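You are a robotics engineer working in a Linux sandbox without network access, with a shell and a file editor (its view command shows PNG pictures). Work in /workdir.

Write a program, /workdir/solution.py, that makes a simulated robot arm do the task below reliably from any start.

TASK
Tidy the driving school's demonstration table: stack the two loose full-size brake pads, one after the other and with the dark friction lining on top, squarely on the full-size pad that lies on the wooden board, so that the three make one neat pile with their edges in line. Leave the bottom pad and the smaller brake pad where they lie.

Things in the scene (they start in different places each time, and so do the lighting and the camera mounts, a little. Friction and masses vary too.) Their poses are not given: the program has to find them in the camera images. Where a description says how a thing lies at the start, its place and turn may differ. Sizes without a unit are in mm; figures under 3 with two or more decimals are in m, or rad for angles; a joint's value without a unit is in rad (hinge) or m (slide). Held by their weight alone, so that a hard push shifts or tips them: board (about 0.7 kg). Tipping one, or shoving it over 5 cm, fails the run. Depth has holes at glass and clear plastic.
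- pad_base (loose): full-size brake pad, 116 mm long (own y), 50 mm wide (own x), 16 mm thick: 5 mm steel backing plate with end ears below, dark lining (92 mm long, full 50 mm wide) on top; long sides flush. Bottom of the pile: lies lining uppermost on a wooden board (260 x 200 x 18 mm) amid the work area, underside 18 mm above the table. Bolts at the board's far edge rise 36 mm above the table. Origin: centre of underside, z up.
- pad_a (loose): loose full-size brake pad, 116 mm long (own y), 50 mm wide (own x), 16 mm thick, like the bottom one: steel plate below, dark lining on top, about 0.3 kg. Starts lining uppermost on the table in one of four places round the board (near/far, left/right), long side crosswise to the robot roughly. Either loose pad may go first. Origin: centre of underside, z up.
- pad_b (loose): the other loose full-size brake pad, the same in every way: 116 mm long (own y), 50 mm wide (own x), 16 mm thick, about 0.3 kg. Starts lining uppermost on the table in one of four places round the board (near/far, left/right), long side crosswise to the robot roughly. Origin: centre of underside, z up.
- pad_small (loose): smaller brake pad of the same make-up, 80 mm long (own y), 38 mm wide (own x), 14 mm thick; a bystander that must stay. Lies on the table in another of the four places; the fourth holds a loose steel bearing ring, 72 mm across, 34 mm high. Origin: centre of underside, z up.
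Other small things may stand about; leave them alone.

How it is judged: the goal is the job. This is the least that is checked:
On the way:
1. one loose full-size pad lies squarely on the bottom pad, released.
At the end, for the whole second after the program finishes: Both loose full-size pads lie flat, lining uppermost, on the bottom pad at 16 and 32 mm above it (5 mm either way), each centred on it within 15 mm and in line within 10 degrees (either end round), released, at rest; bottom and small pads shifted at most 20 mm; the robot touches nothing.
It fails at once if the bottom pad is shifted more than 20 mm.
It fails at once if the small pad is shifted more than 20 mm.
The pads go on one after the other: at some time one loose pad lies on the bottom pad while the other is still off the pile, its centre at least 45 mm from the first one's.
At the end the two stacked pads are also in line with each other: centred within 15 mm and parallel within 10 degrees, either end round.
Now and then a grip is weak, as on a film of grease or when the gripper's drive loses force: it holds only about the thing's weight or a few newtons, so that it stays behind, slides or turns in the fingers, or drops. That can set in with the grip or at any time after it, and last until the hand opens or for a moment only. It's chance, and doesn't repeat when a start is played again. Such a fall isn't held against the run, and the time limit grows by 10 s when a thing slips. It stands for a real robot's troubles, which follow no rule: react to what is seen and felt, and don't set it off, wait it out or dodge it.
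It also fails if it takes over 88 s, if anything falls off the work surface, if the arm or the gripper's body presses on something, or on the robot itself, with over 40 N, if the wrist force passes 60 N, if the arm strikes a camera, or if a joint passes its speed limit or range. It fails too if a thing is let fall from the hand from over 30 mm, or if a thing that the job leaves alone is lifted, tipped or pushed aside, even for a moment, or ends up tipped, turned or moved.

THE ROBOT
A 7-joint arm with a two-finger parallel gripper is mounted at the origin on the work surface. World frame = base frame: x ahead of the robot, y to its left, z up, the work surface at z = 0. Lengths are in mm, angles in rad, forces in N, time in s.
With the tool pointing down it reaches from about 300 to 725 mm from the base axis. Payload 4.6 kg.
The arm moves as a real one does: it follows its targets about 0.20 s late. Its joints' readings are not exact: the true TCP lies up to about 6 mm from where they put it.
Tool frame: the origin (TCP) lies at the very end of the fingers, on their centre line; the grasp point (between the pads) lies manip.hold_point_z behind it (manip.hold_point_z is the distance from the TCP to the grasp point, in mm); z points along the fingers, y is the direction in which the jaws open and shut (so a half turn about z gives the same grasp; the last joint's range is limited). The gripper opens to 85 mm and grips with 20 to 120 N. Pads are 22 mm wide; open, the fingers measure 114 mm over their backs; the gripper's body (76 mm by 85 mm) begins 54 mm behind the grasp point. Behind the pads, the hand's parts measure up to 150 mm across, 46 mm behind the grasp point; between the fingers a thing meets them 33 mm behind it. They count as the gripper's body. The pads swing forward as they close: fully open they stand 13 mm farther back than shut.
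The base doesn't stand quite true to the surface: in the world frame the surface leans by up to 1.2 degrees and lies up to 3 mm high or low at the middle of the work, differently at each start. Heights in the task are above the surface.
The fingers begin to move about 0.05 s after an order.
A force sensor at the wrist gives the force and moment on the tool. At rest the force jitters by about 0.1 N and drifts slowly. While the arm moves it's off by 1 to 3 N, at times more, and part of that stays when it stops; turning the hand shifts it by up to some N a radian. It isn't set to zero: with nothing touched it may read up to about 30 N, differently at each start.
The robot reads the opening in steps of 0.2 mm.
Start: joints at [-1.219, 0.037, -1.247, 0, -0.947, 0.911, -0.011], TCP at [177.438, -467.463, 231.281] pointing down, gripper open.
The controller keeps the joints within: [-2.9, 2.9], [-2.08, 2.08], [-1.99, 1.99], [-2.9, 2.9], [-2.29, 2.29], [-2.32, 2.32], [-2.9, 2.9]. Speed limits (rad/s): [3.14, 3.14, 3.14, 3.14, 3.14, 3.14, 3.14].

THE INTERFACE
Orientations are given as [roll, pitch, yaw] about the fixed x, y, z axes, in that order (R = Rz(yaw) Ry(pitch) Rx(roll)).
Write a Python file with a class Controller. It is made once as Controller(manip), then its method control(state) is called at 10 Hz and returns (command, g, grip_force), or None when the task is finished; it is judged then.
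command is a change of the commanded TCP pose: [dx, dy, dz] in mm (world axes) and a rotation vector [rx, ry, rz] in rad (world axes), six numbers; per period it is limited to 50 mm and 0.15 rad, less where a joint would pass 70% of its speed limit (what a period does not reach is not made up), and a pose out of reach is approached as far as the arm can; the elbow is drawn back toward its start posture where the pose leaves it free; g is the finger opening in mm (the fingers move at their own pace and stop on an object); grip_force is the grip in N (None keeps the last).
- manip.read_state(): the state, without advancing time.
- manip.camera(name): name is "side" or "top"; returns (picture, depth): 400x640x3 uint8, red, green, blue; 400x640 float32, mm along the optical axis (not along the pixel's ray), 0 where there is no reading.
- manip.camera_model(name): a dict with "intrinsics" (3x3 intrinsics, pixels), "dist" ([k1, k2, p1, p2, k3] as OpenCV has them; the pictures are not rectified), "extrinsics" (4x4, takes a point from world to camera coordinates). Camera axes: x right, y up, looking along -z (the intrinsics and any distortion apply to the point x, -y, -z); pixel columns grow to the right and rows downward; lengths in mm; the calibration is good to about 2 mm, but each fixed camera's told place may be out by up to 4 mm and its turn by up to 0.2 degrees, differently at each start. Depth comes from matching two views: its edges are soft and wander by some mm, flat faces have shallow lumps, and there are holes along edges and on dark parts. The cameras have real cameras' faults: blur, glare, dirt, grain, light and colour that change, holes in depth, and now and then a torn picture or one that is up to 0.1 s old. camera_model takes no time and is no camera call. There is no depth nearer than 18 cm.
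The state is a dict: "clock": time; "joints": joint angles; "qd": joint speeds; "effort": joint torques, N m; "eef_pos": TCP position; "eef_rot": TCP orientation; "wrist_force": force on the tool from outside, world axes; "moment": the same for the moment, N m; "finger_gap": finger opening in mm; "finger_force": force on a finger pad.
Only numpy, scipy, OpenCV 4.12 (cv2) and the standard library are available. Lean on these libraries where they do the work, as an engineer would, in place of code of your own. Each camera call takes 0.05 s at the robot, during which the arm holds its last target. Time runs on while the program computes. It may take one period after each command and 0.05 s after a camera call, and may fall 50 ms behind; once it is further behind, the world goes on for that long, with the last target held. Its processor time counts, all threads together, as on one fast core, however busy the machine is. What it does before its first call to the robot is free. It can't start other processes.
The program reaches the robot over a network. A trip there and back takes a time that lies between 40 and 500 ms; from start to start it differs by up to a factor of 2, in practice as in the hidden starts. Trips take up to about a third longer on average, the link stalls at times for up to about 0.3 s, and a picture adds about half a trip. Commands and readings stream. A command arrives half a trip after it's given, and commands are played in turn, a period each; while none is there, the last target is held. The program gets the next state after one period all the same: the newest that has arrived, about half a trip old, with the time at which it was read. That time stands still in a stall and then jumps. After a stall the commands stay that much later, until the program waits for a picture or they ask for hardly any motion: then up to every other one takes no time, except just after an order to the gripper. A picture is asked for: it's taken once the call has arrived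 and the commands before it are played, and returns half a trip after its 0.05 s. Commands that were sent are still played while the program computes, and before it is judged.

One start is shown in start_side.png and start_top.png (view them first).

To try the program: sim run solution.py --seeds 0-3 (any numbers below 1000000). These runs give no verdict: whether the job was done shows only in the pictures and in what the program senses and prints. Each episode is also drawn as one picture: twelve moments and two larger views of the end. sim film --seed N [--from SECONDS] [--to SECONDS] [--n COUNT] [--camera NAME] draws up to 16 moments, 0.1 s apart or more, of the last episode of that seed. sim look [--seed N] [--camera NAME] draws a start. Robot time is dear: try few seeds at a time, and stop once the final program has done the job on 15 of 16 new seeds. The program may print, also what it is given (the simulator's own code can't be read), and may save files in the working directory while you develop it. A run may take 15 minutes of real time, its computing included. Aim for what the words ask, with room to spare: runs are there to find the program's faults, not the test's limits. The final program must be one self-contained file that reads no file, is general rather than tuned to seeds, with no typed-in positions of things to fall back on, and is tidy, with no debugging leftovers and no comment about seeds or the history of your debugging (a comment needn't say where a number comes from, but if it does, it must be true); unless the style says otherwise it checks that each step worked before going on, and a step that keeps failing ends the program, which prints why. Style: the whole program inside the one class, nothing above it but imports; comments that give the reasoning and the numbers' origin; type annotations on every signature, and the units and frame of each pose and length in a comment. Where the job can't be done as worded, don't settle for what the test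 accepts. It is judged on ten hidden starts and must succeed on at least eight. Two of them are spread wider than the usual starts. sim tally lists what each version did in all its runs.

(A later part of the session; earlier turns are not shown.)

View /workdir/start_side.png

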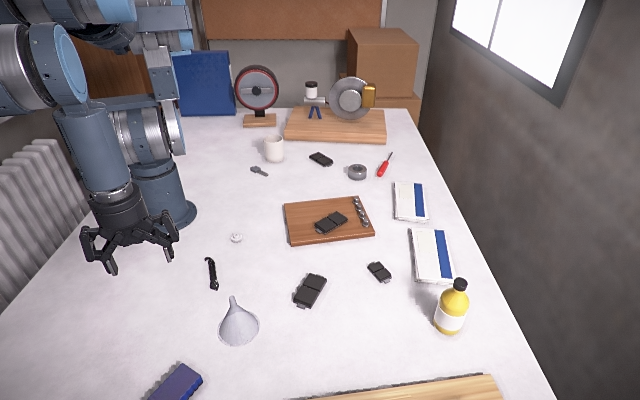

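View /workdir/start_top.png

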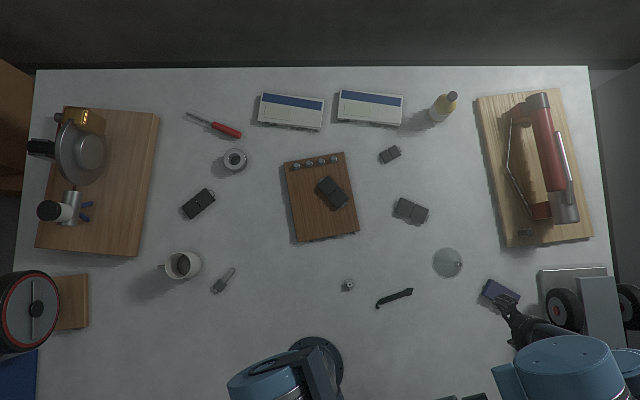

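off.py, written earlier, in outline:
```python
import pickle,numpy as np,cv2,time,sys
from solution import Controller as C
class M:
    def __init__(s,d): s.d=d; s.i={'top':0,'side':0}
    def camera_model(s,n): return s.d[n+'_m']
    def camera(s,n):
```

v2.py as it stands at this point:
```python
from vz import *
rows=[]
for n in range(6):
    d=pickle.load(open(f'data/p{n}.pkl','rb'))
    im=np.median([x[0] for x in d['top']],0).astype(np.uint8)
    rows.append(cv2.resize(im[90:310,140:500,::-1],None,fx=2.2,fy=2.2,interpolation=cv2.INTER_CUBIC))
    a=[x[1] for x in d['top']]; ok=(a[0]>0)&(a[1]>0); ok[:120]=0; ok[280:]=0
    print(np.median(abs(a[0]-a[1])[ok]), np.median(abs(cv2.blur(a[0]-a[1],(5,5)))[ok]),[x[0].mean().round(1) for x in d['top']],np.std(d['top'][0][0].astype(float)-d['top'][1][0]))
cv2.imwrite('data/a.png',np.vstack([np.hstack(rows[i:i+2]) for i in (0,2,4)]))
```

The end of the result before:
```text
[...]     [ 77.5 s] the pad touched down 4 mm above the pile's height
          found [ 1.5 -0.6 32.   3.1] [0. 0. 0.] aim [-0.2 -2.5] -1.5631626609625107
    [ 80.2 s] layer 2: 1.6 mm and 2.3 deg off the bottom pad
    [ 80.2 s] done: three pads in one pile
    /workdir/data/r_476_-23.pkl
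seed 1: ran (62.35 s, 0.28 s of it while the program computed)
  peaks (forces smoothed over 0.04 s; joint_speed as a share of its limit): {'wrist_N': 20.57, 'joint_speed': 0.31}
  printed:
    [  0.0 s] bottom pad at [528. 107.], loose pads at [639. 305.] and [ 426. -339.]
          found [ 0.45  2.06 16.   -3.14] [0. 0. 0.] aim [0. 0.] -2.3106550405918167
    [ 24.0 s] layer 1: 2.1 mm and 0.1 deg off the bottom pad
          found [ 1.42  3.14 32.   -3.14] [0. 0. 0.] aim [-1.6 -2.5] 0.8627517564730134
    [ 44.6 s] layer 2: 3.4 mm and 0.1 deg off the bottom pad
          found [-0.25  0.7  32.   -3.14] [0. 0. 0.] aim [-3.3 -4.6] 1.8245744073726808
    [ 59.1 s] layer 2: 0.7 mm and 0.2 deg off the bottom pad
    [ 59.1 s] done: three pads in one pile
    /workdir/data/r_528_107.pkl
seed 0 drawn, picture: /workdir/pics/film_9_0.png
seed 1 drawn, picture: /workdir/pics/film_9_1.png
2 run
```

```bash
cd /workdir; cat > rep.py <<'E'
from off import *
import off
class M2(M):
    def __init__(s,d): s.d=d; s.k=0
    def camera(s,n):
        s.k+=1; assert s.d['pics'][s.k-1][0]==n; return s.d['pics'][s.k-1][1]
def crop2(c,v,im,poses,ctr):
    r=cv2.remap(im,*v.maps,cv2.INTER_CUBIC); u=c._project(v,ctr[:3]+[0,0,16]); f=2.8;S=150
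    A=np.array([[f,0,S-f*u[0]],[0,f,S*.87-f*u[1]]]); o=cv2.warpAffine(r,A,(2*S,260),flags=cv2.INTER_CUBIC)[...,::-1]
    o=(255*(o/np.percentile(o,90)*.8).clip(0,1)**.8).astype(np.uint8).copy()
    for p,col in poses:
        for q in c._project(v,c._edges(v,(p+v.nudge)[None],c.FULL,6)[0]).reshape(-1,2): cv2.circle(o,tuple((A@[*q,1]).round().astype(int).tolist()),1,col,-1)
    return o
def replay(f):
    d=pickle.load(open(f,'rb')); m=M2(d); c=C(m); c.state={'clock':0}; c._survey(); out=[]
    def pics(k,poses,ctr): return np.vstack([crop2(c,v,np.median([x[1][0] for x in d['pics'][k+3*j:k+3*j+3]],0).astype(np.uint8),poses,ctr) for j,v in enumerate(c.views)])
    out.append(pics(0,[(c.pile[0],(0,255,0))],c.pile[0])); pile=c.pile[:]
    for e in d['looks']:
        m.k=e['i']
        if len(e['pile'])>len(c.pile): c.pile.append(last.pose)
        t=time.process_time()
        try: last=c._find_again(C.Pad(*e['pad']),[C.Pad(w) for w in e['waiting']])
        except RuntimeError as x: print(x); continue
        r=last.pose-c.pile[0]; r[3]=np.degrees(c._half_turn(r[3])); print('   ',r,last.lean,'cpu %.2f'%(time.process_time()-t))
        out.append(pics(e['i'],[(last.pose,(0,0,255))],c.pile[0] if c._on_pile(last) else last.pose))
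    return out
if __name__=='__main__':
    rows=[replay(f) for f in sys.argv[1:]]; n=max(map(len,rows))
    cv2.imwrite('data/a.png',np.vstack([np.hstack(r+[r[0]*0]*(n-len(r))) for r in rows]))
E
python3 rep.py data/r_476_-23.pkl data/r_528_107.pkl
cat > lg.py <<'E'
import pickle,sys,numpy as np
np.set_printoptions(precision=1,suppress=True,linewidth=200)
L=pickle.load(open(sys.argv[1],'rb'))['log'];f0=L[0][0]['wrist_force']
for s,p,h,g in L:
    if float(sys.argv[2])<=s['clock']<=float(sys.argv[3]): print('%.2f'%s['clock'],p,h-p,s['wrist_force']-f0,'%.0f %.1f %.1f'%(g,s['finger_gap'],s['finger_force']))
E
python3 lg.py data/r_476_-23.pkl 6 19
```

View /workdir/data/a.png

View /workdir/pics/film_9_0.png

```text
[  0.0 s] bottom pad at [476. -23.], loose pads at [655. 218.] and [ 564. -303.]
    [ 6.16  2.76 16.   -6.37] [0. 0. 0.] cpu 0.83
    [ 2.32  1.48 16.    6.91] [0. 0. 0.] cpu 0.82
    [-0.03  3.3  16.   -5.86] [0. 0. 0.] cpu 0.86
    [ 0.98  2.61 16.    1.17] [0. 0. 0.] cpu 0.91
    [ 1.5  -0.6  32.   -2.29] [0. 0. 0.] cpu 0.92
[  0.0 s] bottom pad at [528. 107.], loose pads at [639. 305.] and [ 426. -339.]
    [ 0.45  2.06 16.    0.08] [0. 0. 0.] cpu 0.82
    [ 1.42  3.14 32.   -0.07] [0. 0. 0.] cpu 0.86
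    [-0.25  0.7  32.   -0.19] [0. 0. 0.] cpu 0.94
6.03 [ 564.3 -302.7   -3.6] [-0.3  0.  20.3] [-1.5 -2.8  0.7] 84 83.9 0.0
6.12 [ 564.3 -302.7   -3.6] [-0.2 -0.1 15.4] [-1.6 -2.9  0.1] 84 83.9 0.0
6.19 [ 564.3 -302.7   -3.6] [-0.2 -0.1 11. ] [-1.6 -3.5 -0. ] 84 83.9 0.0
6.31 [ 564.3 -302.7   -3.6] [-0.2 -0.1  5.2] [-2.1 -3.4 -0.2] 84 83.9 0.0
6.42 [ 564.3 -302.7   -3.6] [-0.1 -0.1  2.1] [-1.8 -3.  -0.4] 84 83.9 0.0
6.53 [ 564.3 -302.7   -4.1] [-0.  -0.2  1.5] [-1.8 -3.3 -0.1] 84 83.9 0.0
6.62 [ 564.3 -302.7   -4.6] [ 0.1 -0.2  1.6] [-1.8 -3.1  0.2] 84 83.9 0.0
6.71 [ 564.3 -302.7   -5. ] [ 0.2 -0.3  1.8] [-1.7 -3.  -0. ] 84 83.9 0.0
6.83 [ 564.3 -302.7   -5.2] [ 0.3 -0.4  1.8] [-1.4 -3.   0.2] 84 83.9 0.0
6.90 [ 564.3 -302.7   -5.4] [ 0.4 -0.4  1.8] [-1.8 -3.2  0.5] 84 83.9 0.0
7.03 [ 564.3 -302.7   -5.9] [ 0.2 -0.3  1.8] [-1.5 -3.1 -0.1] 84 83.9 0.0
7.10 [ 564.3 -302.7   -6.2] [ 0.2 -0.3  1.8] [-1.6 -2.8  0.2] 84 83.9 0.0
7.21 [ 564.3 -302.7   -6.5] [ 0.2 -0.3  1.8] [-1.7 -3.1  0.2] 84 83.9 0.0
7.32 [ 564.3 -302.7   -6.7] [ 0.1 -0.3  1.8] [-1.5 -3.1  0.1] 84 83.9 0.0
7.42 [ 564.3 -302.7   -7.1] [ 0.1 -0.3  1.8] [-1.8 -3.  -0.1] 84 83.9 0.0
7.50 [ 564.3 -302.7   -7.4] [ 0.1 -0.3  1.8] [-1.4 -3.3  0.1] 84 83.9 0.0
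7.62 [ 564.3 -302.7   -7.8] [ 0.1 -0.2  1.8] [-1.5 -3.  -0.4] 84 83.9 0.0
7.70 [ 564.3 -302.7   -8. ] [ 0.1 -0.2  1.8] [-1.5 -3.1  0. ] 84 83.9 0.0
7.82 [ 564.3 -302.7   -8.4] [ 0.  -0.2  1.8] [-1.3 -2.8  0. ] 84 83.9 0.0
7.92 [ 564.3 -302.7   -8.8] [ 0.  -0.2  1.8] [-1.5 -2.6  0.2] 84 83.9 0.0
8.03 [ 564.3 -302.7   -9.1] [ 0.  -0.2  1.8] [-1.4 -3.2  0. ] 84 83.9 0.0
8.12 [ 564.3 -302.7   -9.5] [ 0.  -0.2  1.8] [-1.5 -3.   0.1] 84 83.9 0.0
8.22 [ 564.3 -302.7   -9.8] [ 0.  -0.2  1.8] [-1.6 -3.1  0.3] 84 83.9 0.0
8.30 [ 564.3 -302.7  -10.1] [ 0.  -0.2  1.8] [-1.2 -3.1 -0. ] 84 83.9 0.0
8.41 [ 564.3 -302.7  -10.5] [ 0.  -0.2  1.8] [-1.6 -3.3  0.2] 84 83.9 0.0
8.53 [ 564.3 -302.7  -10.8] [ 0.  -0.2  1.8] [-1.7 -3.   0.1] 84 83.9 0.0
8.58 [ 564.3 -302.7  -11. ] [ 0.  -0.2  1.8] [-1.5 -2.9  0. ] 84 83.9 0.0
8.71 [ 564.3 -302.7  -11.4] [ 0.  -0.2  1.8] [-1.4 -3.4  0.2] 84 83.9 0.0
8.82 [ 564.3 -302.7  -11.8] [-0.  -0.2  1.8] [-1.6 -3.1 -0.1] 84 83.9 0.0
8.92 [ 564.3 -302.7  -12.1] [-0.  -0.2  1.8] [-1.6 -3.2  0.2] 84 83.9 0.0
9.00 [ 564.3 -302.7  -12.4] [-0.  -0.2  1.8] [-1.6 -3.2  0.1] 84 83.9 0.0
9.12 [ 564.3 -302.7  -12.8] [-0.  -0.2  1.8] [-1.6 -3.1  0.4] 84 83.9 0.0
9.20 [ 564.3 -302.7  -13.1] [-0.  -0.2  1.8] [-1.5 -3.3  0. ] 84 83.9 0.0
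9.32 [ 564.3 -302.7  -13.5] [-0.1 -0.2  1.8] [-1.5 -3.2 -0. ] 84 83.9 0.0
9.43 [ 564.3 -302.7  -13.8] [-0.1 -0.2  1.8] [-1.5 -3.1  0.3] 84 83.9 0.0
9.49 [ 564.3 -302.7  -14. ] [-0.1 -0.2  1.8] [-1.6 -3.2  0.1] 84 83.9 0.0
9.62 [ 564.3 -302.7  -14.5] [-0.1 -0.1  1.8] [-1.3 -3.2  0.2] 84 83.9 0.0
9.72 [ 564.3 -302.7  -12.6] [-0.1 -0.1 -0.3] [-2.1 -3.1  5.6] 84 83.9 2.7
9.82 [ 564.3 -302.7  -10.1] [-0.1 -0.1 -2.8] [-3.3 -2.4 11.2] 84 83.9 5.6
9.93 [ 564.3 -302.7   -7.1] [-0.1 -0.1 -5.9] [-4.2 -1.8 16.2] 84 83.9 8.1
10.03 [ 564.3 -302.7   -4. ] [-0.1 -0.1 -8.9] [-4.7 -1.6 17.1] 84 83.9 8.6
10.12 [ 564.3 -302.7   -1. ] [ -0.1  -0.1 -11.9] [-4.1 -1.6 11.1] 84 83.9 5.5
10.20 [ 564.3 -302.7   -0.5] [ -0.2  -0.1 -12.1] [-1.5 -3.2 -0.3] 84 83.9 0.0
10.32 [ 564.3 -302.7   -0.5] [-0.4  0.1 -9.2] [-1.6 -3.5 -0.1] 84 83.9 0.0
10.43 [ 564.3 -302.7   -0.5] [-0.1 -0.  -5.5] [-1.2 -3.1  0. ] 84 83.9 0.0
10.50 [ 564.3 -302.7   -0.5] [ 0.  -0.1 -3.2] [-1.4 -3.1  0.5] 84 83.9 0.0
10.62 [ 564.3 -302.7   -0.5] [ 0.2 -0.1 -1. ] [-1.4 -3.3  0.2] 40 83.9 0.0
10.72 [ 564.3 -302.7   -0.5] [ 0.1 -0.1 -0.3] [-1.6 -3.4 -0.1] 40 83.9 0.0
10.82 [ 564.3 -302.7   -0.5] [ 0.1  0.  -0. ] [-1.5 -3.3 -0. ] 40 83.9 0.0
10.93 [ 564.3 -302.7   -0.5] [0.1 0.  0.1] [-1.6 -3.1 -0.2] 40 74.0 0.0
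11.03 [ 564.3 -302.7   -0.5] [ 0.1 -0.   0.2] [-1.6 -3.   0.1] 40 59.8 0.0
11.12 [ 564.3 -302.7   -0.5] [ 0.3 -0.1  0.7] [-1.9 -3.6 -1.8] 40 48.9 42.7
11.19 [ 564.3 -302.7   -0.5] [ 0.2 -0.   0.6] [-1.9 -2.7 -3.4] 40 48.9 42.7
11.32 [ 564.3 -302.7    2.5] [ 0.3 -0.  -2.3] [-1.8 -3.1 -3.1] 40 48.9 42.7
11.42 [ 564.3 -302.7    8.5] [ 0.3 -0.1 -8.3] [-1.7 -3.4 -3. ] 40 48.9 42.7
11.53 [ 564.3 -302.7   17.5] [  0.3  -0.1 -17.3] [-1.6 -3.1 -0.5] 40 48.9 42.9
11.62 [ 564.3 -302.7   29.5] [  0.1  -0.1 -29.4] [-1.5 -3.3 -1.9] 40 49.4 21.2
11.72 [ 564.3 -302.7   40.3] [ -0.3   0.1 -38.7] [-1.4 -3.4 -1.7] 40 49.4 19.0
11.80 [ 564.3 -302.7   48.1] [ -0.3   0.1 -43.1] [-1.4 -3.1 -5.7] 40 48.4 44.2
11.91 [ 564.3 -302.7   52.8] [ -0.2   0.  -40.2] [-1.  -3.3 -2.8] 40 48.4 47.3
12.02 [ 564.3 -302.7   54.6] [  0.   -0.1 -31.2] [-1.5 -3.6 -3.6] 40 48.4 47.3
12.12 [ 562.7 -300.1   54.6] [  1.9  -2.8 -20. ] [-1.  -3.5 -2.8] 40 48.4 47.3
12.22 [ 559.4 -295.    54.6] [  5.2  -7.9 -12. ] [-1.6 -3.3 -2.4] 40 48.4 47.3
12.32 [ 554.5 -287.4   54.6] [ 10.1 -15.6  -5.4] [-1.6 -2.7 -2.6] 40 48.4 47.3
12.40 [ 547.9 -277.1   54.6] [ 16.5 -25.6  -2.7] [-1.9 -3.  -2.9] 40 48.4 47.3
12.50 [ 541.3 -266.9   54.6] [ 22.1 -35.   -0.3] [-1.3 -3.  -2.6] 40 48.4 47.3
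12.62 [ 534.8 -256.7   54.6] [ 25.6 -41.1   0.5] [-1.7 -3.  -2.3] 40 48.4 47.3
12.71 [ 528.2 -246.5   54.6] [ 28.7 -45.8   0.8] [-1.8 -4.2 -2.5] 40 48.4 47.3
12.81 [ 521.7 -236.2   54.6] [ 30.  -47.8   0.9] [-2.  -2.6 -2.8] 40 48.4 47.3
12.92 [ 515.1 -226.    54.6] [ 30.1 -47.8   1.1] [-1.8 -3.2 -3.4] 40 48.4 47.3
13.02 [ 508.6 -215.8   54.6] [ 30.3 -48.1   1.1] [-1.3 -3.8 -3.3] 40 48.4 47.3
13.12 [ 502.  -205.5   54.6] [ 29.8 -47.3   1.1] [-2.4 -2.3 -1.9] 40 48.4 47.3
13.22 [ 495.4 -195.3   54.6] [ 30.4 -48.2   1.2] [-2.4 -2.3 -2.2] 40 48.4 47.3
13.32 [ 489.6 -183.7   54.6] [ 29.2 -48.8   1.2] [-1.3 -2.6 -3. ] 40 48.4 47.3
13.43 [ 485.1 -169.1   54.6] [ 27.1 -53.1   1.2] [-1.6 -0.8 -1.9] 40 48.4 47.3
13.49 [ 482.1 -151.6   54.6] [ 25.7 -63.8   1.2] [-3.1 -1.1 -3.2] 40 48.4 47.3
13.62 [ 480.5 -131.2   54.6] [ 19.2 -71.3   1.2] [-2.7 -0.7 -3.9] 40 48.4 47.3
13.72 [ 479.7 -109.2   54.6] [ 14.1 -82.    1.2] [-2.8 -0.5 -3.2] 40 48.4 47.3
13.81 [478.9 -87.2  54.6] [ 10.3 -91.9   1.2] [-3.1 -1.9 -2.4] 40 48.4 47.3
13.91 [478.  -65.2  54.6] [  7.3 -98.3   1.2] [-2.5 -1.9 -2.6] 40 48.4 47.3
14.01 [477.3 -46.3  54.6] [  5.5 -98.9   1.1] [-2.5 -1.3 -1.9] 40 48.4 47.3
14.10 [476.8 -32.9  54.6] [  4.6 -93.8   1.1] [-2.4 -0.3 -1.4] 40 48.4 47.3
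14.22 [476.5 -25.   54.6] [  3.6 -74.9   1.1] [-1.4 -0.2 -3.1] 40 48.4 47.3
14.32 [476.4 -22.6  54.6] [  2.9 -57.7   1.1] [-2.2 -0.3 -2.4] 40 48.4 47.3
14.41 [476.4 -22.6  54.6] [  2.1 -39.6   1.1] [-1.1 -0.6 -2.9] 40 48.4 47.3
14.50 [476.4 -22.6  54.6] [  1.4 -24.6   1.1] [-1.6  0.6 -2.3] 40 48.4 47.3
14.62 [476.4 -22.6  54.6] [  0.8 -11.1   0.8] [-1.9 -0.4 -2.8] 40 48.4 47.3
14.72 [476.4 -22.6  54.6] [ 0.4 -4.9  0.6] [-1.9 -0.6 -2.8] 40 48.4 47.3
14.80 [476.4 -22.6  54.6] [ 0.2 -2.5  0.4] [-1.9 -0.6 -2.7] 40 48.4 47.3
14.93 [476.4 -22.6  53.1] [-0.1 -1.1  1.8] [-1.6 -0.9 -3. ] 40 48.4 47.3
15.02 [476.4 -22.6  51.3] [-0.3 -0.7  3.5] [-2.1 -0.8 -2.9] 40 48.4 47.3
15.12 [476.4 -22.6  49.6] [-0.2 -0.4  5.2] [-1.9 -0.7 -2.9] 40 48.4 47.3
15.22 [476.4 -22.6  47.8] [ 0.1 -0.3  6.9] [-1.7 -0.7 -2.8] 40 48.4 47.3
15.32 [476.4 -22.6  47.5] [ 0.  -0.3  6.5] [-2.  -0.7 -2.8] 40 48.4 47.3
15.43 [476.4 -22.6  47.5] [-0.1 -0.2  5.2] [-1.5 -0.7 -2.5] 40 48.4 47.3
15.52 [476.4 -22.6  47.5] [-0.  -0.2  3.6] [-2.2 -0.9 -2.7] 40 48.4 47.3
15.61 [476.4 -22.6  46.5] [-0.1 -0.2  3.1] [-1.7 -0.8 -2.9] 40 48.4 47.3
15.69 [476.4 -22.6  45.4] [-0.1 -0.2  3.2] [-1.7 -0.8 -3.1] 40 48.4 47.3
15.82 [476.4 -22.6  44.4] [-0.  -0.1  3.6] [-1.7 -0.5 -2.9] 40 48.4 47.3
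15.93 [476.4 -22.6  44.1] [ 0.  -0.1  3.6] [-1.7 -0.5 -3. ] 40 48.4 47.3
16.02 [476.4 -22.6  43.5] [ 0.  -0.1  3.6] [-1.9 -0.6 -2.7] 40 48.4 47.3
16.12 [476.4 -22.6  42.6] [ 0.1 -0.2  3.6] [-1.7 -0.5 -2.7] 40 48.4 47.3
16.20 [476.4 -22.6  41.9] [ 0.  -0.2  3.6] [-1.8 -0.8 -3. ] 40 48.4 47.3
16.32 [476.4 -22.6  41.1] [ 0.  -0.2  3.6] [-2.  -0.5 -2.7] 40 48.4 47.3
16.40 [476.4 -22.6  40.6] [ 0.  -0.2  3.6] [-2.2 -0.8 -2.7] 40 48.4 47.3
16.52 [476.4 -22.6  39.8] [ 0.1 -0.2  3.6] [-1.9 -0.3 -2.5] 40 48.4 47.3
16.61 [476.4 -22.6  39. ] [ 0.  -0.1  3.6] [-1.7 -0.5 -2.9] 40 48.4 47.3
16.70 [476.4 -22.6  38.4] [ 0.  -0.2  3.6] [-1.9 -0.5 -2.8] 40 48.4 47.3
16.82 [476.4 -22.6  37.6] [ 0.  -0.2  3.6] [-1.7 -0.5 -2.8] 40 48.4 47.3
16.92 [476.4 -22.6  37. ] [ 0.  -0.2  3.5] [-1.8 -0.7 -2.8] 40 48.4 47.3
17.00 [476.4 -22.6  37. ] [ 0.1 -0.2  2.9] [-1.8 -0.8 -2.6] 40 48.4 47.3
17.10 [476.4 -22.6  37. ] [ 0.  -0.2  2.1] [-1.5 -0.5 -1.8] 40 48.4 47.4
17.22 [476.4 -22.6  39.8] [ 0.4 -0.2 -0.8] [-4.1 -0.7 12. ] 40 48.4 48.8
17.31 [476.4 -22.6  39.8] [ 0.8 -0.2 -0.9] [-5.2 -0.7 17.7] 66 48.4 49.3
17.42 [476.4 -22.6  39.8] [ 1.  -0.2 -0.9] [-5.5 -0.8 20.4] 66 48.4 49.6
17.52 [476.4 -22.6  39.8] [ 1.1 -0.3 -0.9] [-5.4 -0.7 20.4] 66 48.4 49.6
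17.62 [476.4 -22.6  39.8] [ 1.  -0.2 -1. ] [-1.8 -0.8  0.1] 66 57.9 0.0
17.70 [476.4 -22.6  49.8] [  0.7  -0.2 -10.9] [-2.1 -0.7  0. ] 66 65.9 0.0
17.81 [476.4 -22.6  69.8] [  0.2  -0.2 -30.6] [-1.9 -0.6 -0. ] 66 66.0 0.0
17.93 [476.4 -22.6  99.8] [ -0.1  -0.1 -60.4] [-1.9 -0.4  0. ] 66 66.0 0.0
18.02 [476.4 -22.6 139.8] [ -0.2  -0.1 -99.1] [-2.4 -0.4 -0.8] 66 66.0 0.0
18.12 [476.3 -23.4 179. ] [  -0.2    0.8 -130.7] [-2.1 -0.7 -1.1] 66 66.0 0.0
18.23 [475.4 -34.1 208.2] [   1.    11.7 -144.1] [-2.4 -1.8 -1.1] 66 66.0 0.0
18.32 [473.2 -54.7 227.4] [   3.9   32.4 -138.3] [-1.1 -0.1  0.3] 66 66.0 0.0
18.38 [468.7 -85.1 236.7] [   8.7   62.7 -131.7] [-1.   0.1  0.8] 66 66.0 0.0
18.52 [ 461.1 -124.2  236.7] [ 17.   99.7 -78.6] [-2.1 -0.5  0.2] 66 66.0 0.0
18.62 [ 450.7 -162.6  236.7] [ 27.  133.1 -49.5] [-2.4  1.3  0.1] 66 66.0 0.0
18.73 [ 436.9 -199.9  236.7] [ 39.3 160.7 -29.7] [-1.6  0.9  0.4] 66 66.0 0.0
18.82 [ 420.3 -236.   236.7] [ 53.5 178.  -13.6] [-1.8  2.9  0.8] 66 66.0 0.0
18.93 [ 400.6 -270.6  236.7] [ 69.  184.2  -4.4] [-0.5  0.3  0.5] 66 66.0 0.0
```

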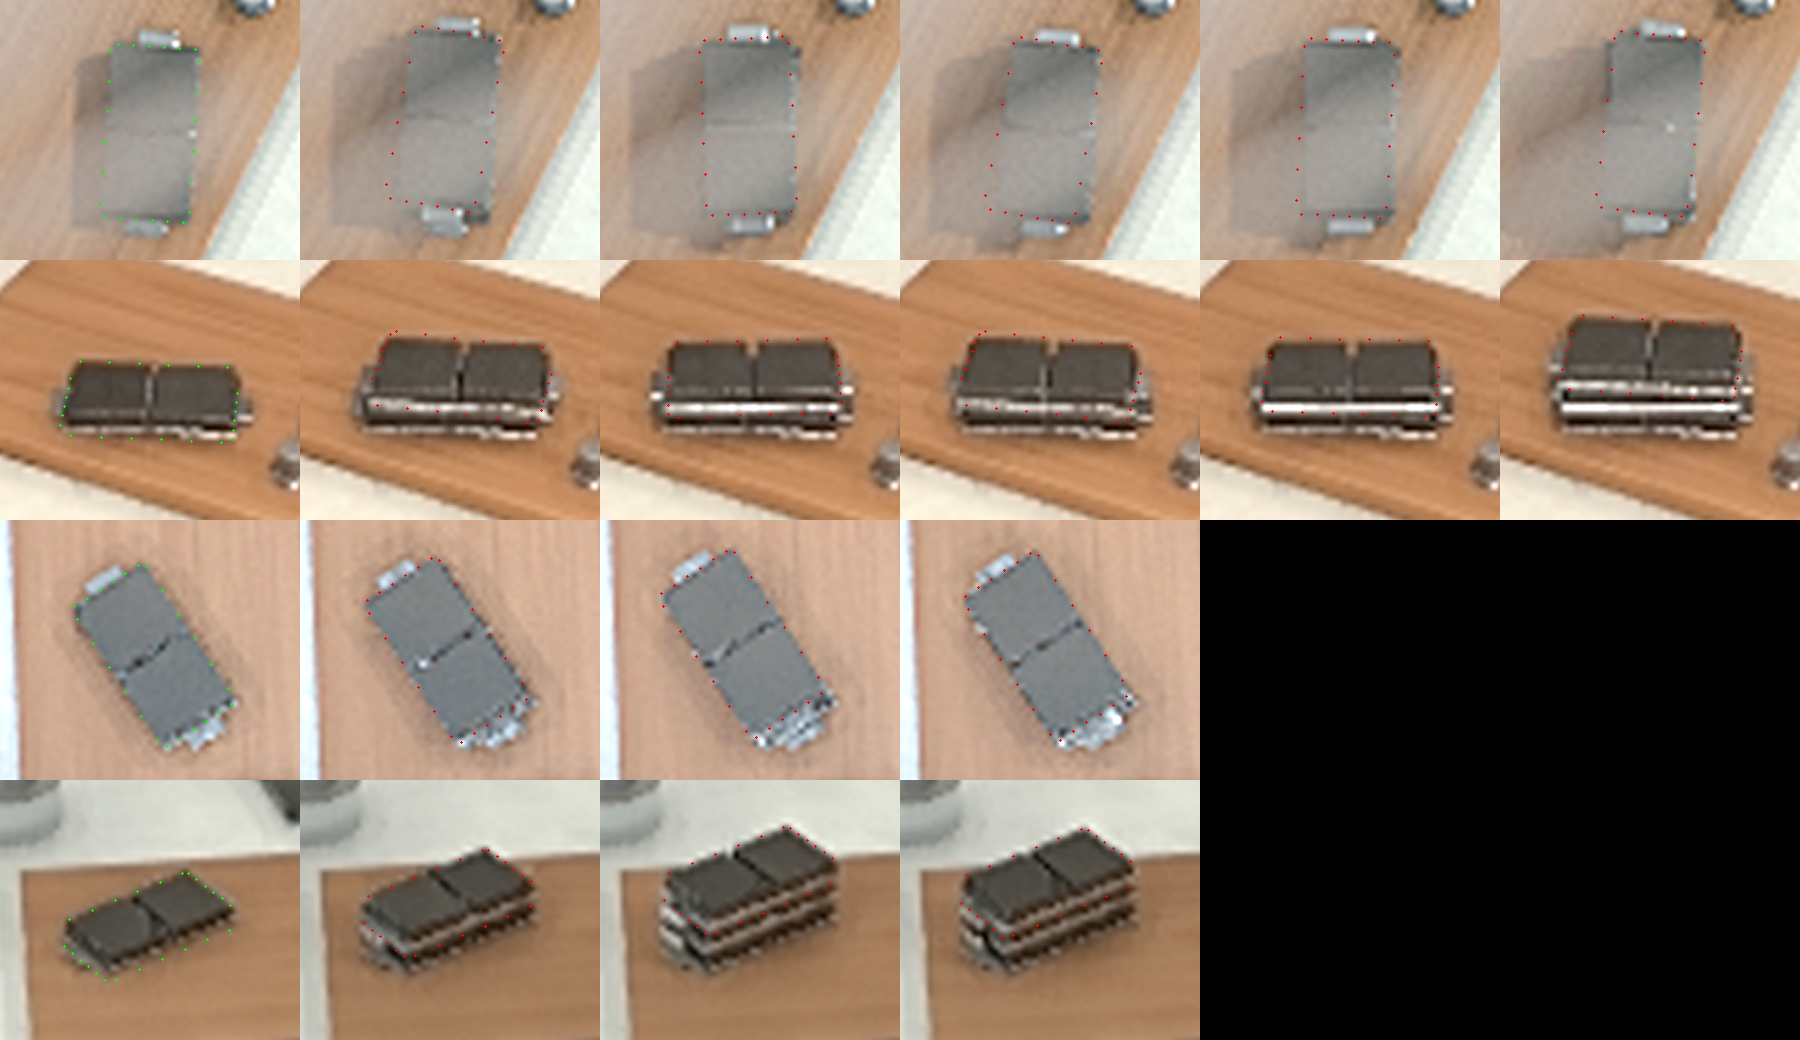

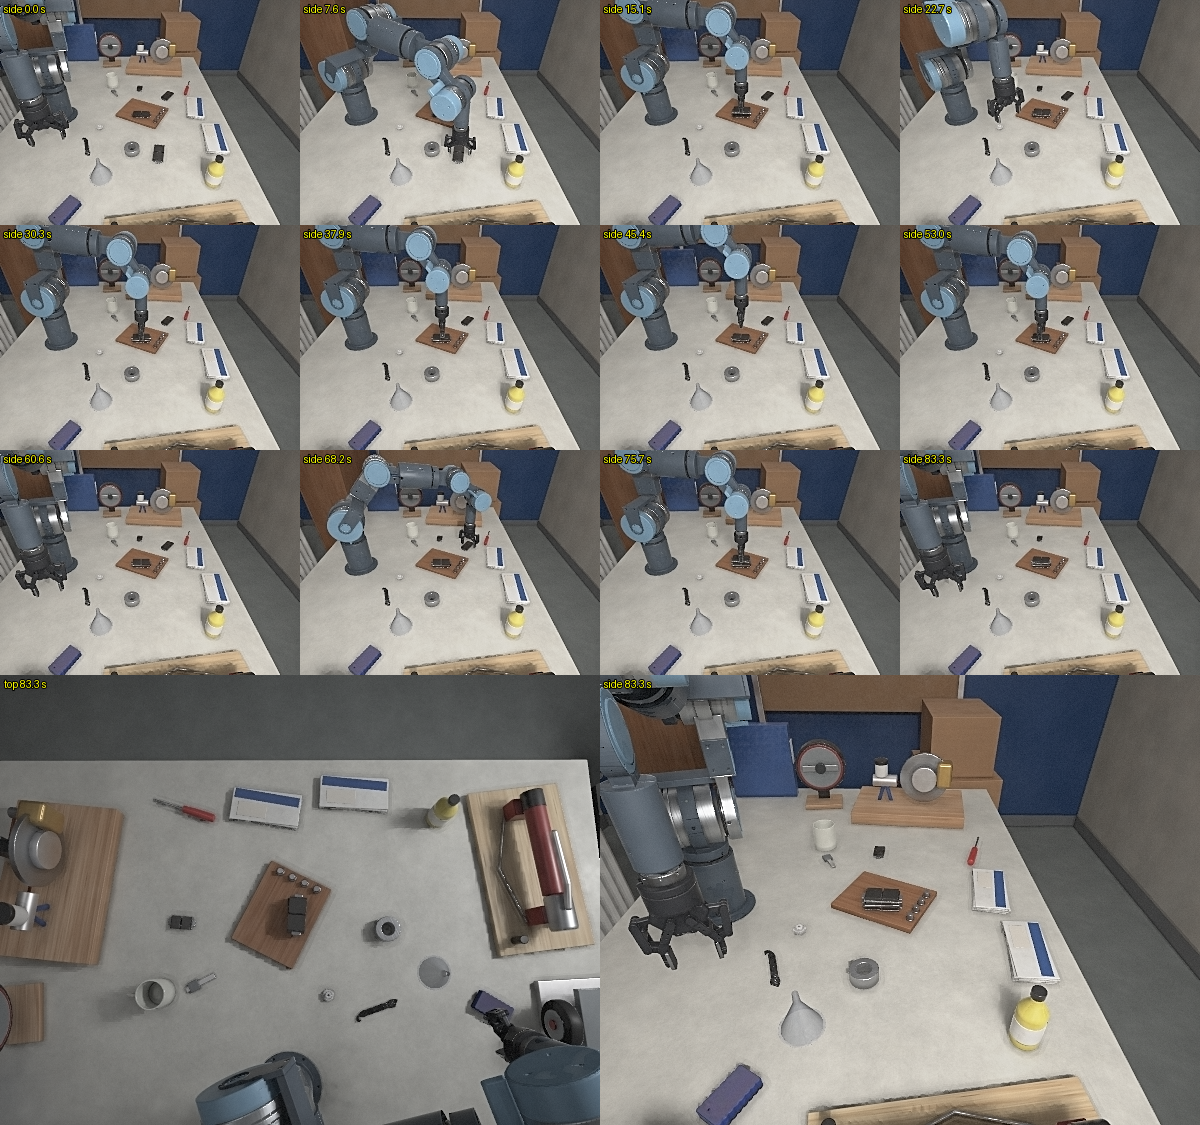

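```bash
cd /workdir; cat > lg2.py <<'E'
import pickle,sys,numpy as np
np.set_printoptions(precision=1,suppress=True,linewidth=200)
L=pickle.load(open(sys.argv[1],'rb'))['log'];f0=L[0][0]['wrist_force'];last=None;m0=L[0][0]['moment']
for s,p,h,g in L:
    k=np.array([s['finger_gap']*10,s['finger_force'],g])
    if (last is None or abs(k-last).max()>1.2) and s['finger_gap']<55 or (s['finger_force']>0 and g>80): last=k;print('%.2f'%s['clock'],h,'yaw %.1f'%np.degrees(s['eef_rot'][2]),s['wrist_force']-f0,(s['moment']-m0)*1e3,'%.0f %.1f %.1f'%(g,s['finger_gap'],s['finger_force']))
E
python3 lg2.py data/r_476_-23.pkl; echo; python3 lg2.py data/r_528_107.pkl
```

```text
9.72 [ 564.2 -302.8  -12.9] yaw 81.7 [-2.1 -3.1  5.6] [-147.2  -86.3 -277.8] 84 83.9 2.7
9.82 [ 564.2 -302.8  -12.9] yaw 81.7 [-3.3 -2.4 11.2] [  48.9  430.4 -302.3] 84 83.9 5.6
9.93 [ 564.2 -302.8  -13. ] yaw 81.7 [-4.2 -1.8 16.2] [ 192.6  839.9 -310.7] 84 83.9 8.1
10.03 [ 564.2 -302.8  -13. ] yaw 81.7 [-4.7 -1.6 17.1] [ 238.6  930.2 -320.1] 84 83.9 8.6
10.12 [ 564.2 -302.8  -12.9] yaw 81.7 [-4.1 -1.6 11.1] [ 195.8  604.9 -327. ] 84 83.9 5.5
11.12 [ 564.6 -302.8    0.2] yaw 81.7 [-1.9 -3.6 -1.8] [-251.2 -390.7 -269.5] 40 48.9 42.7
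11.62 [ 564.4 -302.8    0.2] yaw 81.7 [-1.5 -3.3 -1.9] [-229.5 -439.2 -271.7] 40 49.4 21.2
11.72 [ 564.  -302.6    1.6] yaw 81.7 [-1.4 -3.4 -1.7] [-212.8 -406.5 -281.3] 40 49.4 19.0
11.80 [ 564.  -302.6    5. ] yaw 81.7 [-1.4 -3.1 -5.7] [-232.  -446.7 -275. ] 40 48.4 44.2
11.91 [ 564.1 -302.7   12.6] yaw 81.7 [-1.  -3.3 -2.8] [-215.6 -423.9 -281.8] 40 48.4 47.3
17.22 [476.8 -22.8  38.9] yaw -4.4 [-4.1 -0.7 12. ] [-563.9  427.5 -177.9] 40 48.4 48.8
17.31 [477.2 -22.8  38.9] yaw -4.4 [-5.2 -0.7 17.7] [-657.4  596.3 -182.2] 66 48.4 49.3
26.39 [482.8 -20.   35. ] yaw -10.8 [-4.5 -1.6 15.9] [-346.9  402.4  -90.3] 40 49.9 37.8
26.88 [482.9 -20.   35.1] yaw -10.8 [-1.7 -1.2  4.4] [-305.5 -133.4 -111.3] 40 49.9 39.6
26.92 [482.8 -20.   35.2] yaw -10.8 [-1.3 -0.5 -0.9] [-224.1 -160.8 -126.7] 40 49.7 40.4
30.78 [476.7 -22.9  35.2] yaw -4.4 [-3.4 -0.2  8.5] [-104.4  177.7 -139.8] 66 49.7 41.7
31.08 [477.1 -22.9  35. ] yaw -4.4 [-1.5 -0.7  0.2] [-263.9 -122.7 -144.9] 66 53.3 0.0
40.03 [478.9 -21.2  35.8] yaw 2.5 [-2.5 -1.7 10.5] [-470.7  -46.4 -172.5] 40 48.9 39.6
40.54 [478.9 -21.2  35.9] yaw 2.5 [-1.8 -0.7 -2. ] [-249.3 -148.8 -163.9] 40 48.7 41.6
44.14 [476.8 -22.9  35.9] yaw -4.4 [-3.9 -0.3  9.9] [-229.3  273.8 -141.9] 66 48.7 43.0
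44.44 [477.1 -22.9  35.8] yaw -4.4 [-2.6 -0.3 -0. ] [-269.7  -40.3 -135.7] 66 51.2 0.0
53.37 [476.6 -19.4  36.6] yaw -10.3 [-4.6 -0.6 18.2] [-40.2 395.2 -57.5] 40 49.4 37.6
53.88 [476.6 -19.4  36.8] yaw -10.3 [-2.5 -0.7  6.8] [-124.7   -7.3  -85.3] 40 49.4 39.3
53.98 [476.2 -19.4  37.2] yaw -10.3 [-1.9 -0.4 -2.3] [-238.3  -76.9 -129.1] 40 49.2 40.8
57.48 [476.8 -22.9  36.8] yaw -4.4 [-3.8 -0.5 10.7] [  -0.8  262.7 -118.3] 66 49.2 42.2
69.70 [654.8 215.  -14.4] yaw 55.7 [-1.8 -2.4  0.2] [-288.4 -332.3 -261.8] 84 83.9 0.1
69.80 [654.9 215.  -14.5] yaw 55.7 [-3.4 -3.1  6.2] [-221.3  175.6 -217.4] 84 83.9 3.1
69.88 [654.9 215.  -14.5] yaw 55.7 [-4.5 -3.  10.5] [-228.2  428.8 -219.4] 84 83.9 5.2
69.98 [654.9 215.  -14.5] yaw 55.7 [-5.7 -3.5 14.3] [-245.5  711.3 -189.9] 84 83.9 7.1
70.09 [654.9 215.  -14.6] yaw 55.7 [-4.7 -3.3 15.4] [-173.   582.8 -204.1] 84 83.9 7.8
70.19 [654.8 215.  -14.5] yaw 55.7 [-0.8 -1.9  7.8] [ -49.5 -249.3 -277.9] 84 83.9 3.7
71.19 [654.9 215.2  -1.4] yaw 55.7 [-0.  -1.8 -2.5] [-227.5 -556.5 -271.9] 40 48.9 42.7
77.29 [476.2 -25.4  51.8] yaw -5.0 [-1.7 -0.6 -1.5] [-275.4 -103.4 -145.8] 40 49.4 24.3
77.39 [476.4 -25.3  51.7] yaw -5.0 [-2.6 -0.3  2.1] [-283.8   59.3 -129.3] 40 49.4 20.9
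77.49 [476.5 -25.4  51.4] yaw -5.0 [-2.  -0.6  2.3] [-315.8  -42.6 -136.4] 66 49.4 20.9
77.79 [476.4 -25.3  50.6] yaw -5.0 [-2.1 -0.6  0.3] [-255.6  -79.5 -144. ] 66 51.8 0.0

12.36 [638.6 305.1 -17.5] yaw 105.4 [-1.6  2.1  3.8] [-301.5  239.6  -42.2] 84 83.9 1.8
12.46 [638.6 305.1 -17.5] yaw 105.4 [-3.1  1.1  8. ] [-467.5  656.   -27.4] 84 83.9 3.9
12.57 [638.6 305.2 -17.5] yaw 105.4 [-4.2  0.7 12.7] [-624.7 1090.4  -20.6] 84 83.9 6.1
12.66 [638.7 305.1 -17.6] yaw 105.4 [-5.2  0.3 15.3] [-712.6 1363.9   -1.2] 84 83.9 7.5
12.72 [638.7 305.2 -17.6] yaw 105.4 [-5.6  0.  17.4] [-796.2 1568.9   -2.4] 84 83.9 8.6
12.86 [638.7 305.2 -17.6] yaw 105.4 [-5.9 -0.  17.8] [-813.1 1595.1    0.6] 84 83.9 8.7
12.95 [638.7 305.2 -17.4] yaw 105.4 [-2.1  1.8  3.3] [-332.8  245.   -38. ] 84 83.9 1.3
13.97 [638.6 305.3  -4.7] yaw 105.4 [0.9 3.  0.2] [-155.7 -139.8  -49.8] 40 51.2 0.0
14.07 [638.8 305.3  -4.3] yaw 105.4 [-1.   2.4 -2.2] [-207.6  -16.1  -54.3] 40 48.9 42.8
20.77 [528.5 106.8  30.8] yaw 33.0 [-2.2  1.8 10. ] [-421.9  440.3 -280.9] 66 48.9 44.1
21.07 [528.7 106.8  30.6] yaw 33.0 [0.2 1.9 0.2] [-146.8   85.4 -238.3] 66 52.5 0.0
32.67 [ 424.1 -341.4  -15.6] yaw 88.9 [-1.6  3.7  6.5] [  74.1  403.7 -178.1] 84 83.9 3.1
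32.77 [ 424.1 -341.4  -15.7] yaw 88.9 [-2.9  4.8 12.3] [ 255.7  889.5 -223.7] 84 83.9 6.0
32.86 [ 424.1 -341.4  -15.7] yaw 88.9 [-3.7  5.1 17. ] [ 386.5 1266.8 -253.3] 84 83.9 8.3
32.97 [ 424.1 -341.4  -15.8] yaw 88.9 [-3.9  6.5 20.5] [ 621.2 1474.6 -315.7] 84 83.9 10.0
33.08 [ 424.2 -341.4  -15.7] yaw 88.9 [-3.8  7.2 12.6] [ 725.9 1091.1 -354.2] 84 83.9 6.2
34.17 [ 424.1 -341.6   -2.9] yaw 88.9 [4.2 0.2 1.8] [-311.9 -161.7 -111.1] 40 49.9 1.2
34.27 [ 424.1 -341.6   -2.5] yaw 88.9 [-0.9  2.2 -2.6] [-220.9    5.3 -107.1] 40 48.9 42.3
39.67 [526.4 104.4  60.5] yaw 33.0 [-0.   1.7 -2.7] [-216.2  114.9 -228.5] 40 49.2 24.0
41.56 [526.7 104.4  50. ] yaw 33.0 [-1.8  1.8  8.6] [-219.6  448.9 -236.1] 66 49.2 25.0
51.62 [526.3 105.3  51.6] yaw 32.9 [ 4.1 -5.5  4.9] [-1304.6  -567.   -234. ] 40 51.2 2.6
51.72 [526.4 105.4  51.9] yaw 32.9 [-2.6  1.  18.8] [-115.9  765.6 -233.7] 40 48.7 38.4
52.33 [526.4 105.4  52. ] yaw 32.9 [0.6 2.1 4.4] [   3.    72.7 -238.2] 40 48.6 40.5
52.38 [526.2 105.4  52.1] yaw 32.9 [ 0.4  2.  -3.1] [-137.3   87.2 -240.7] 40 48.6 41.7
56.02 [524.9 102.2  52. ] yaw 33.0 [-1.6  1.5  7.1] [ -64.9  534.2 -226.2] 66 48.6 42.7
56.33 [525.3 102.2  51.9] yaw 33.0 [ 0.7  2.  -0.6] [ -94.    60.1 -234. ] 66 49.1 26.7
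```

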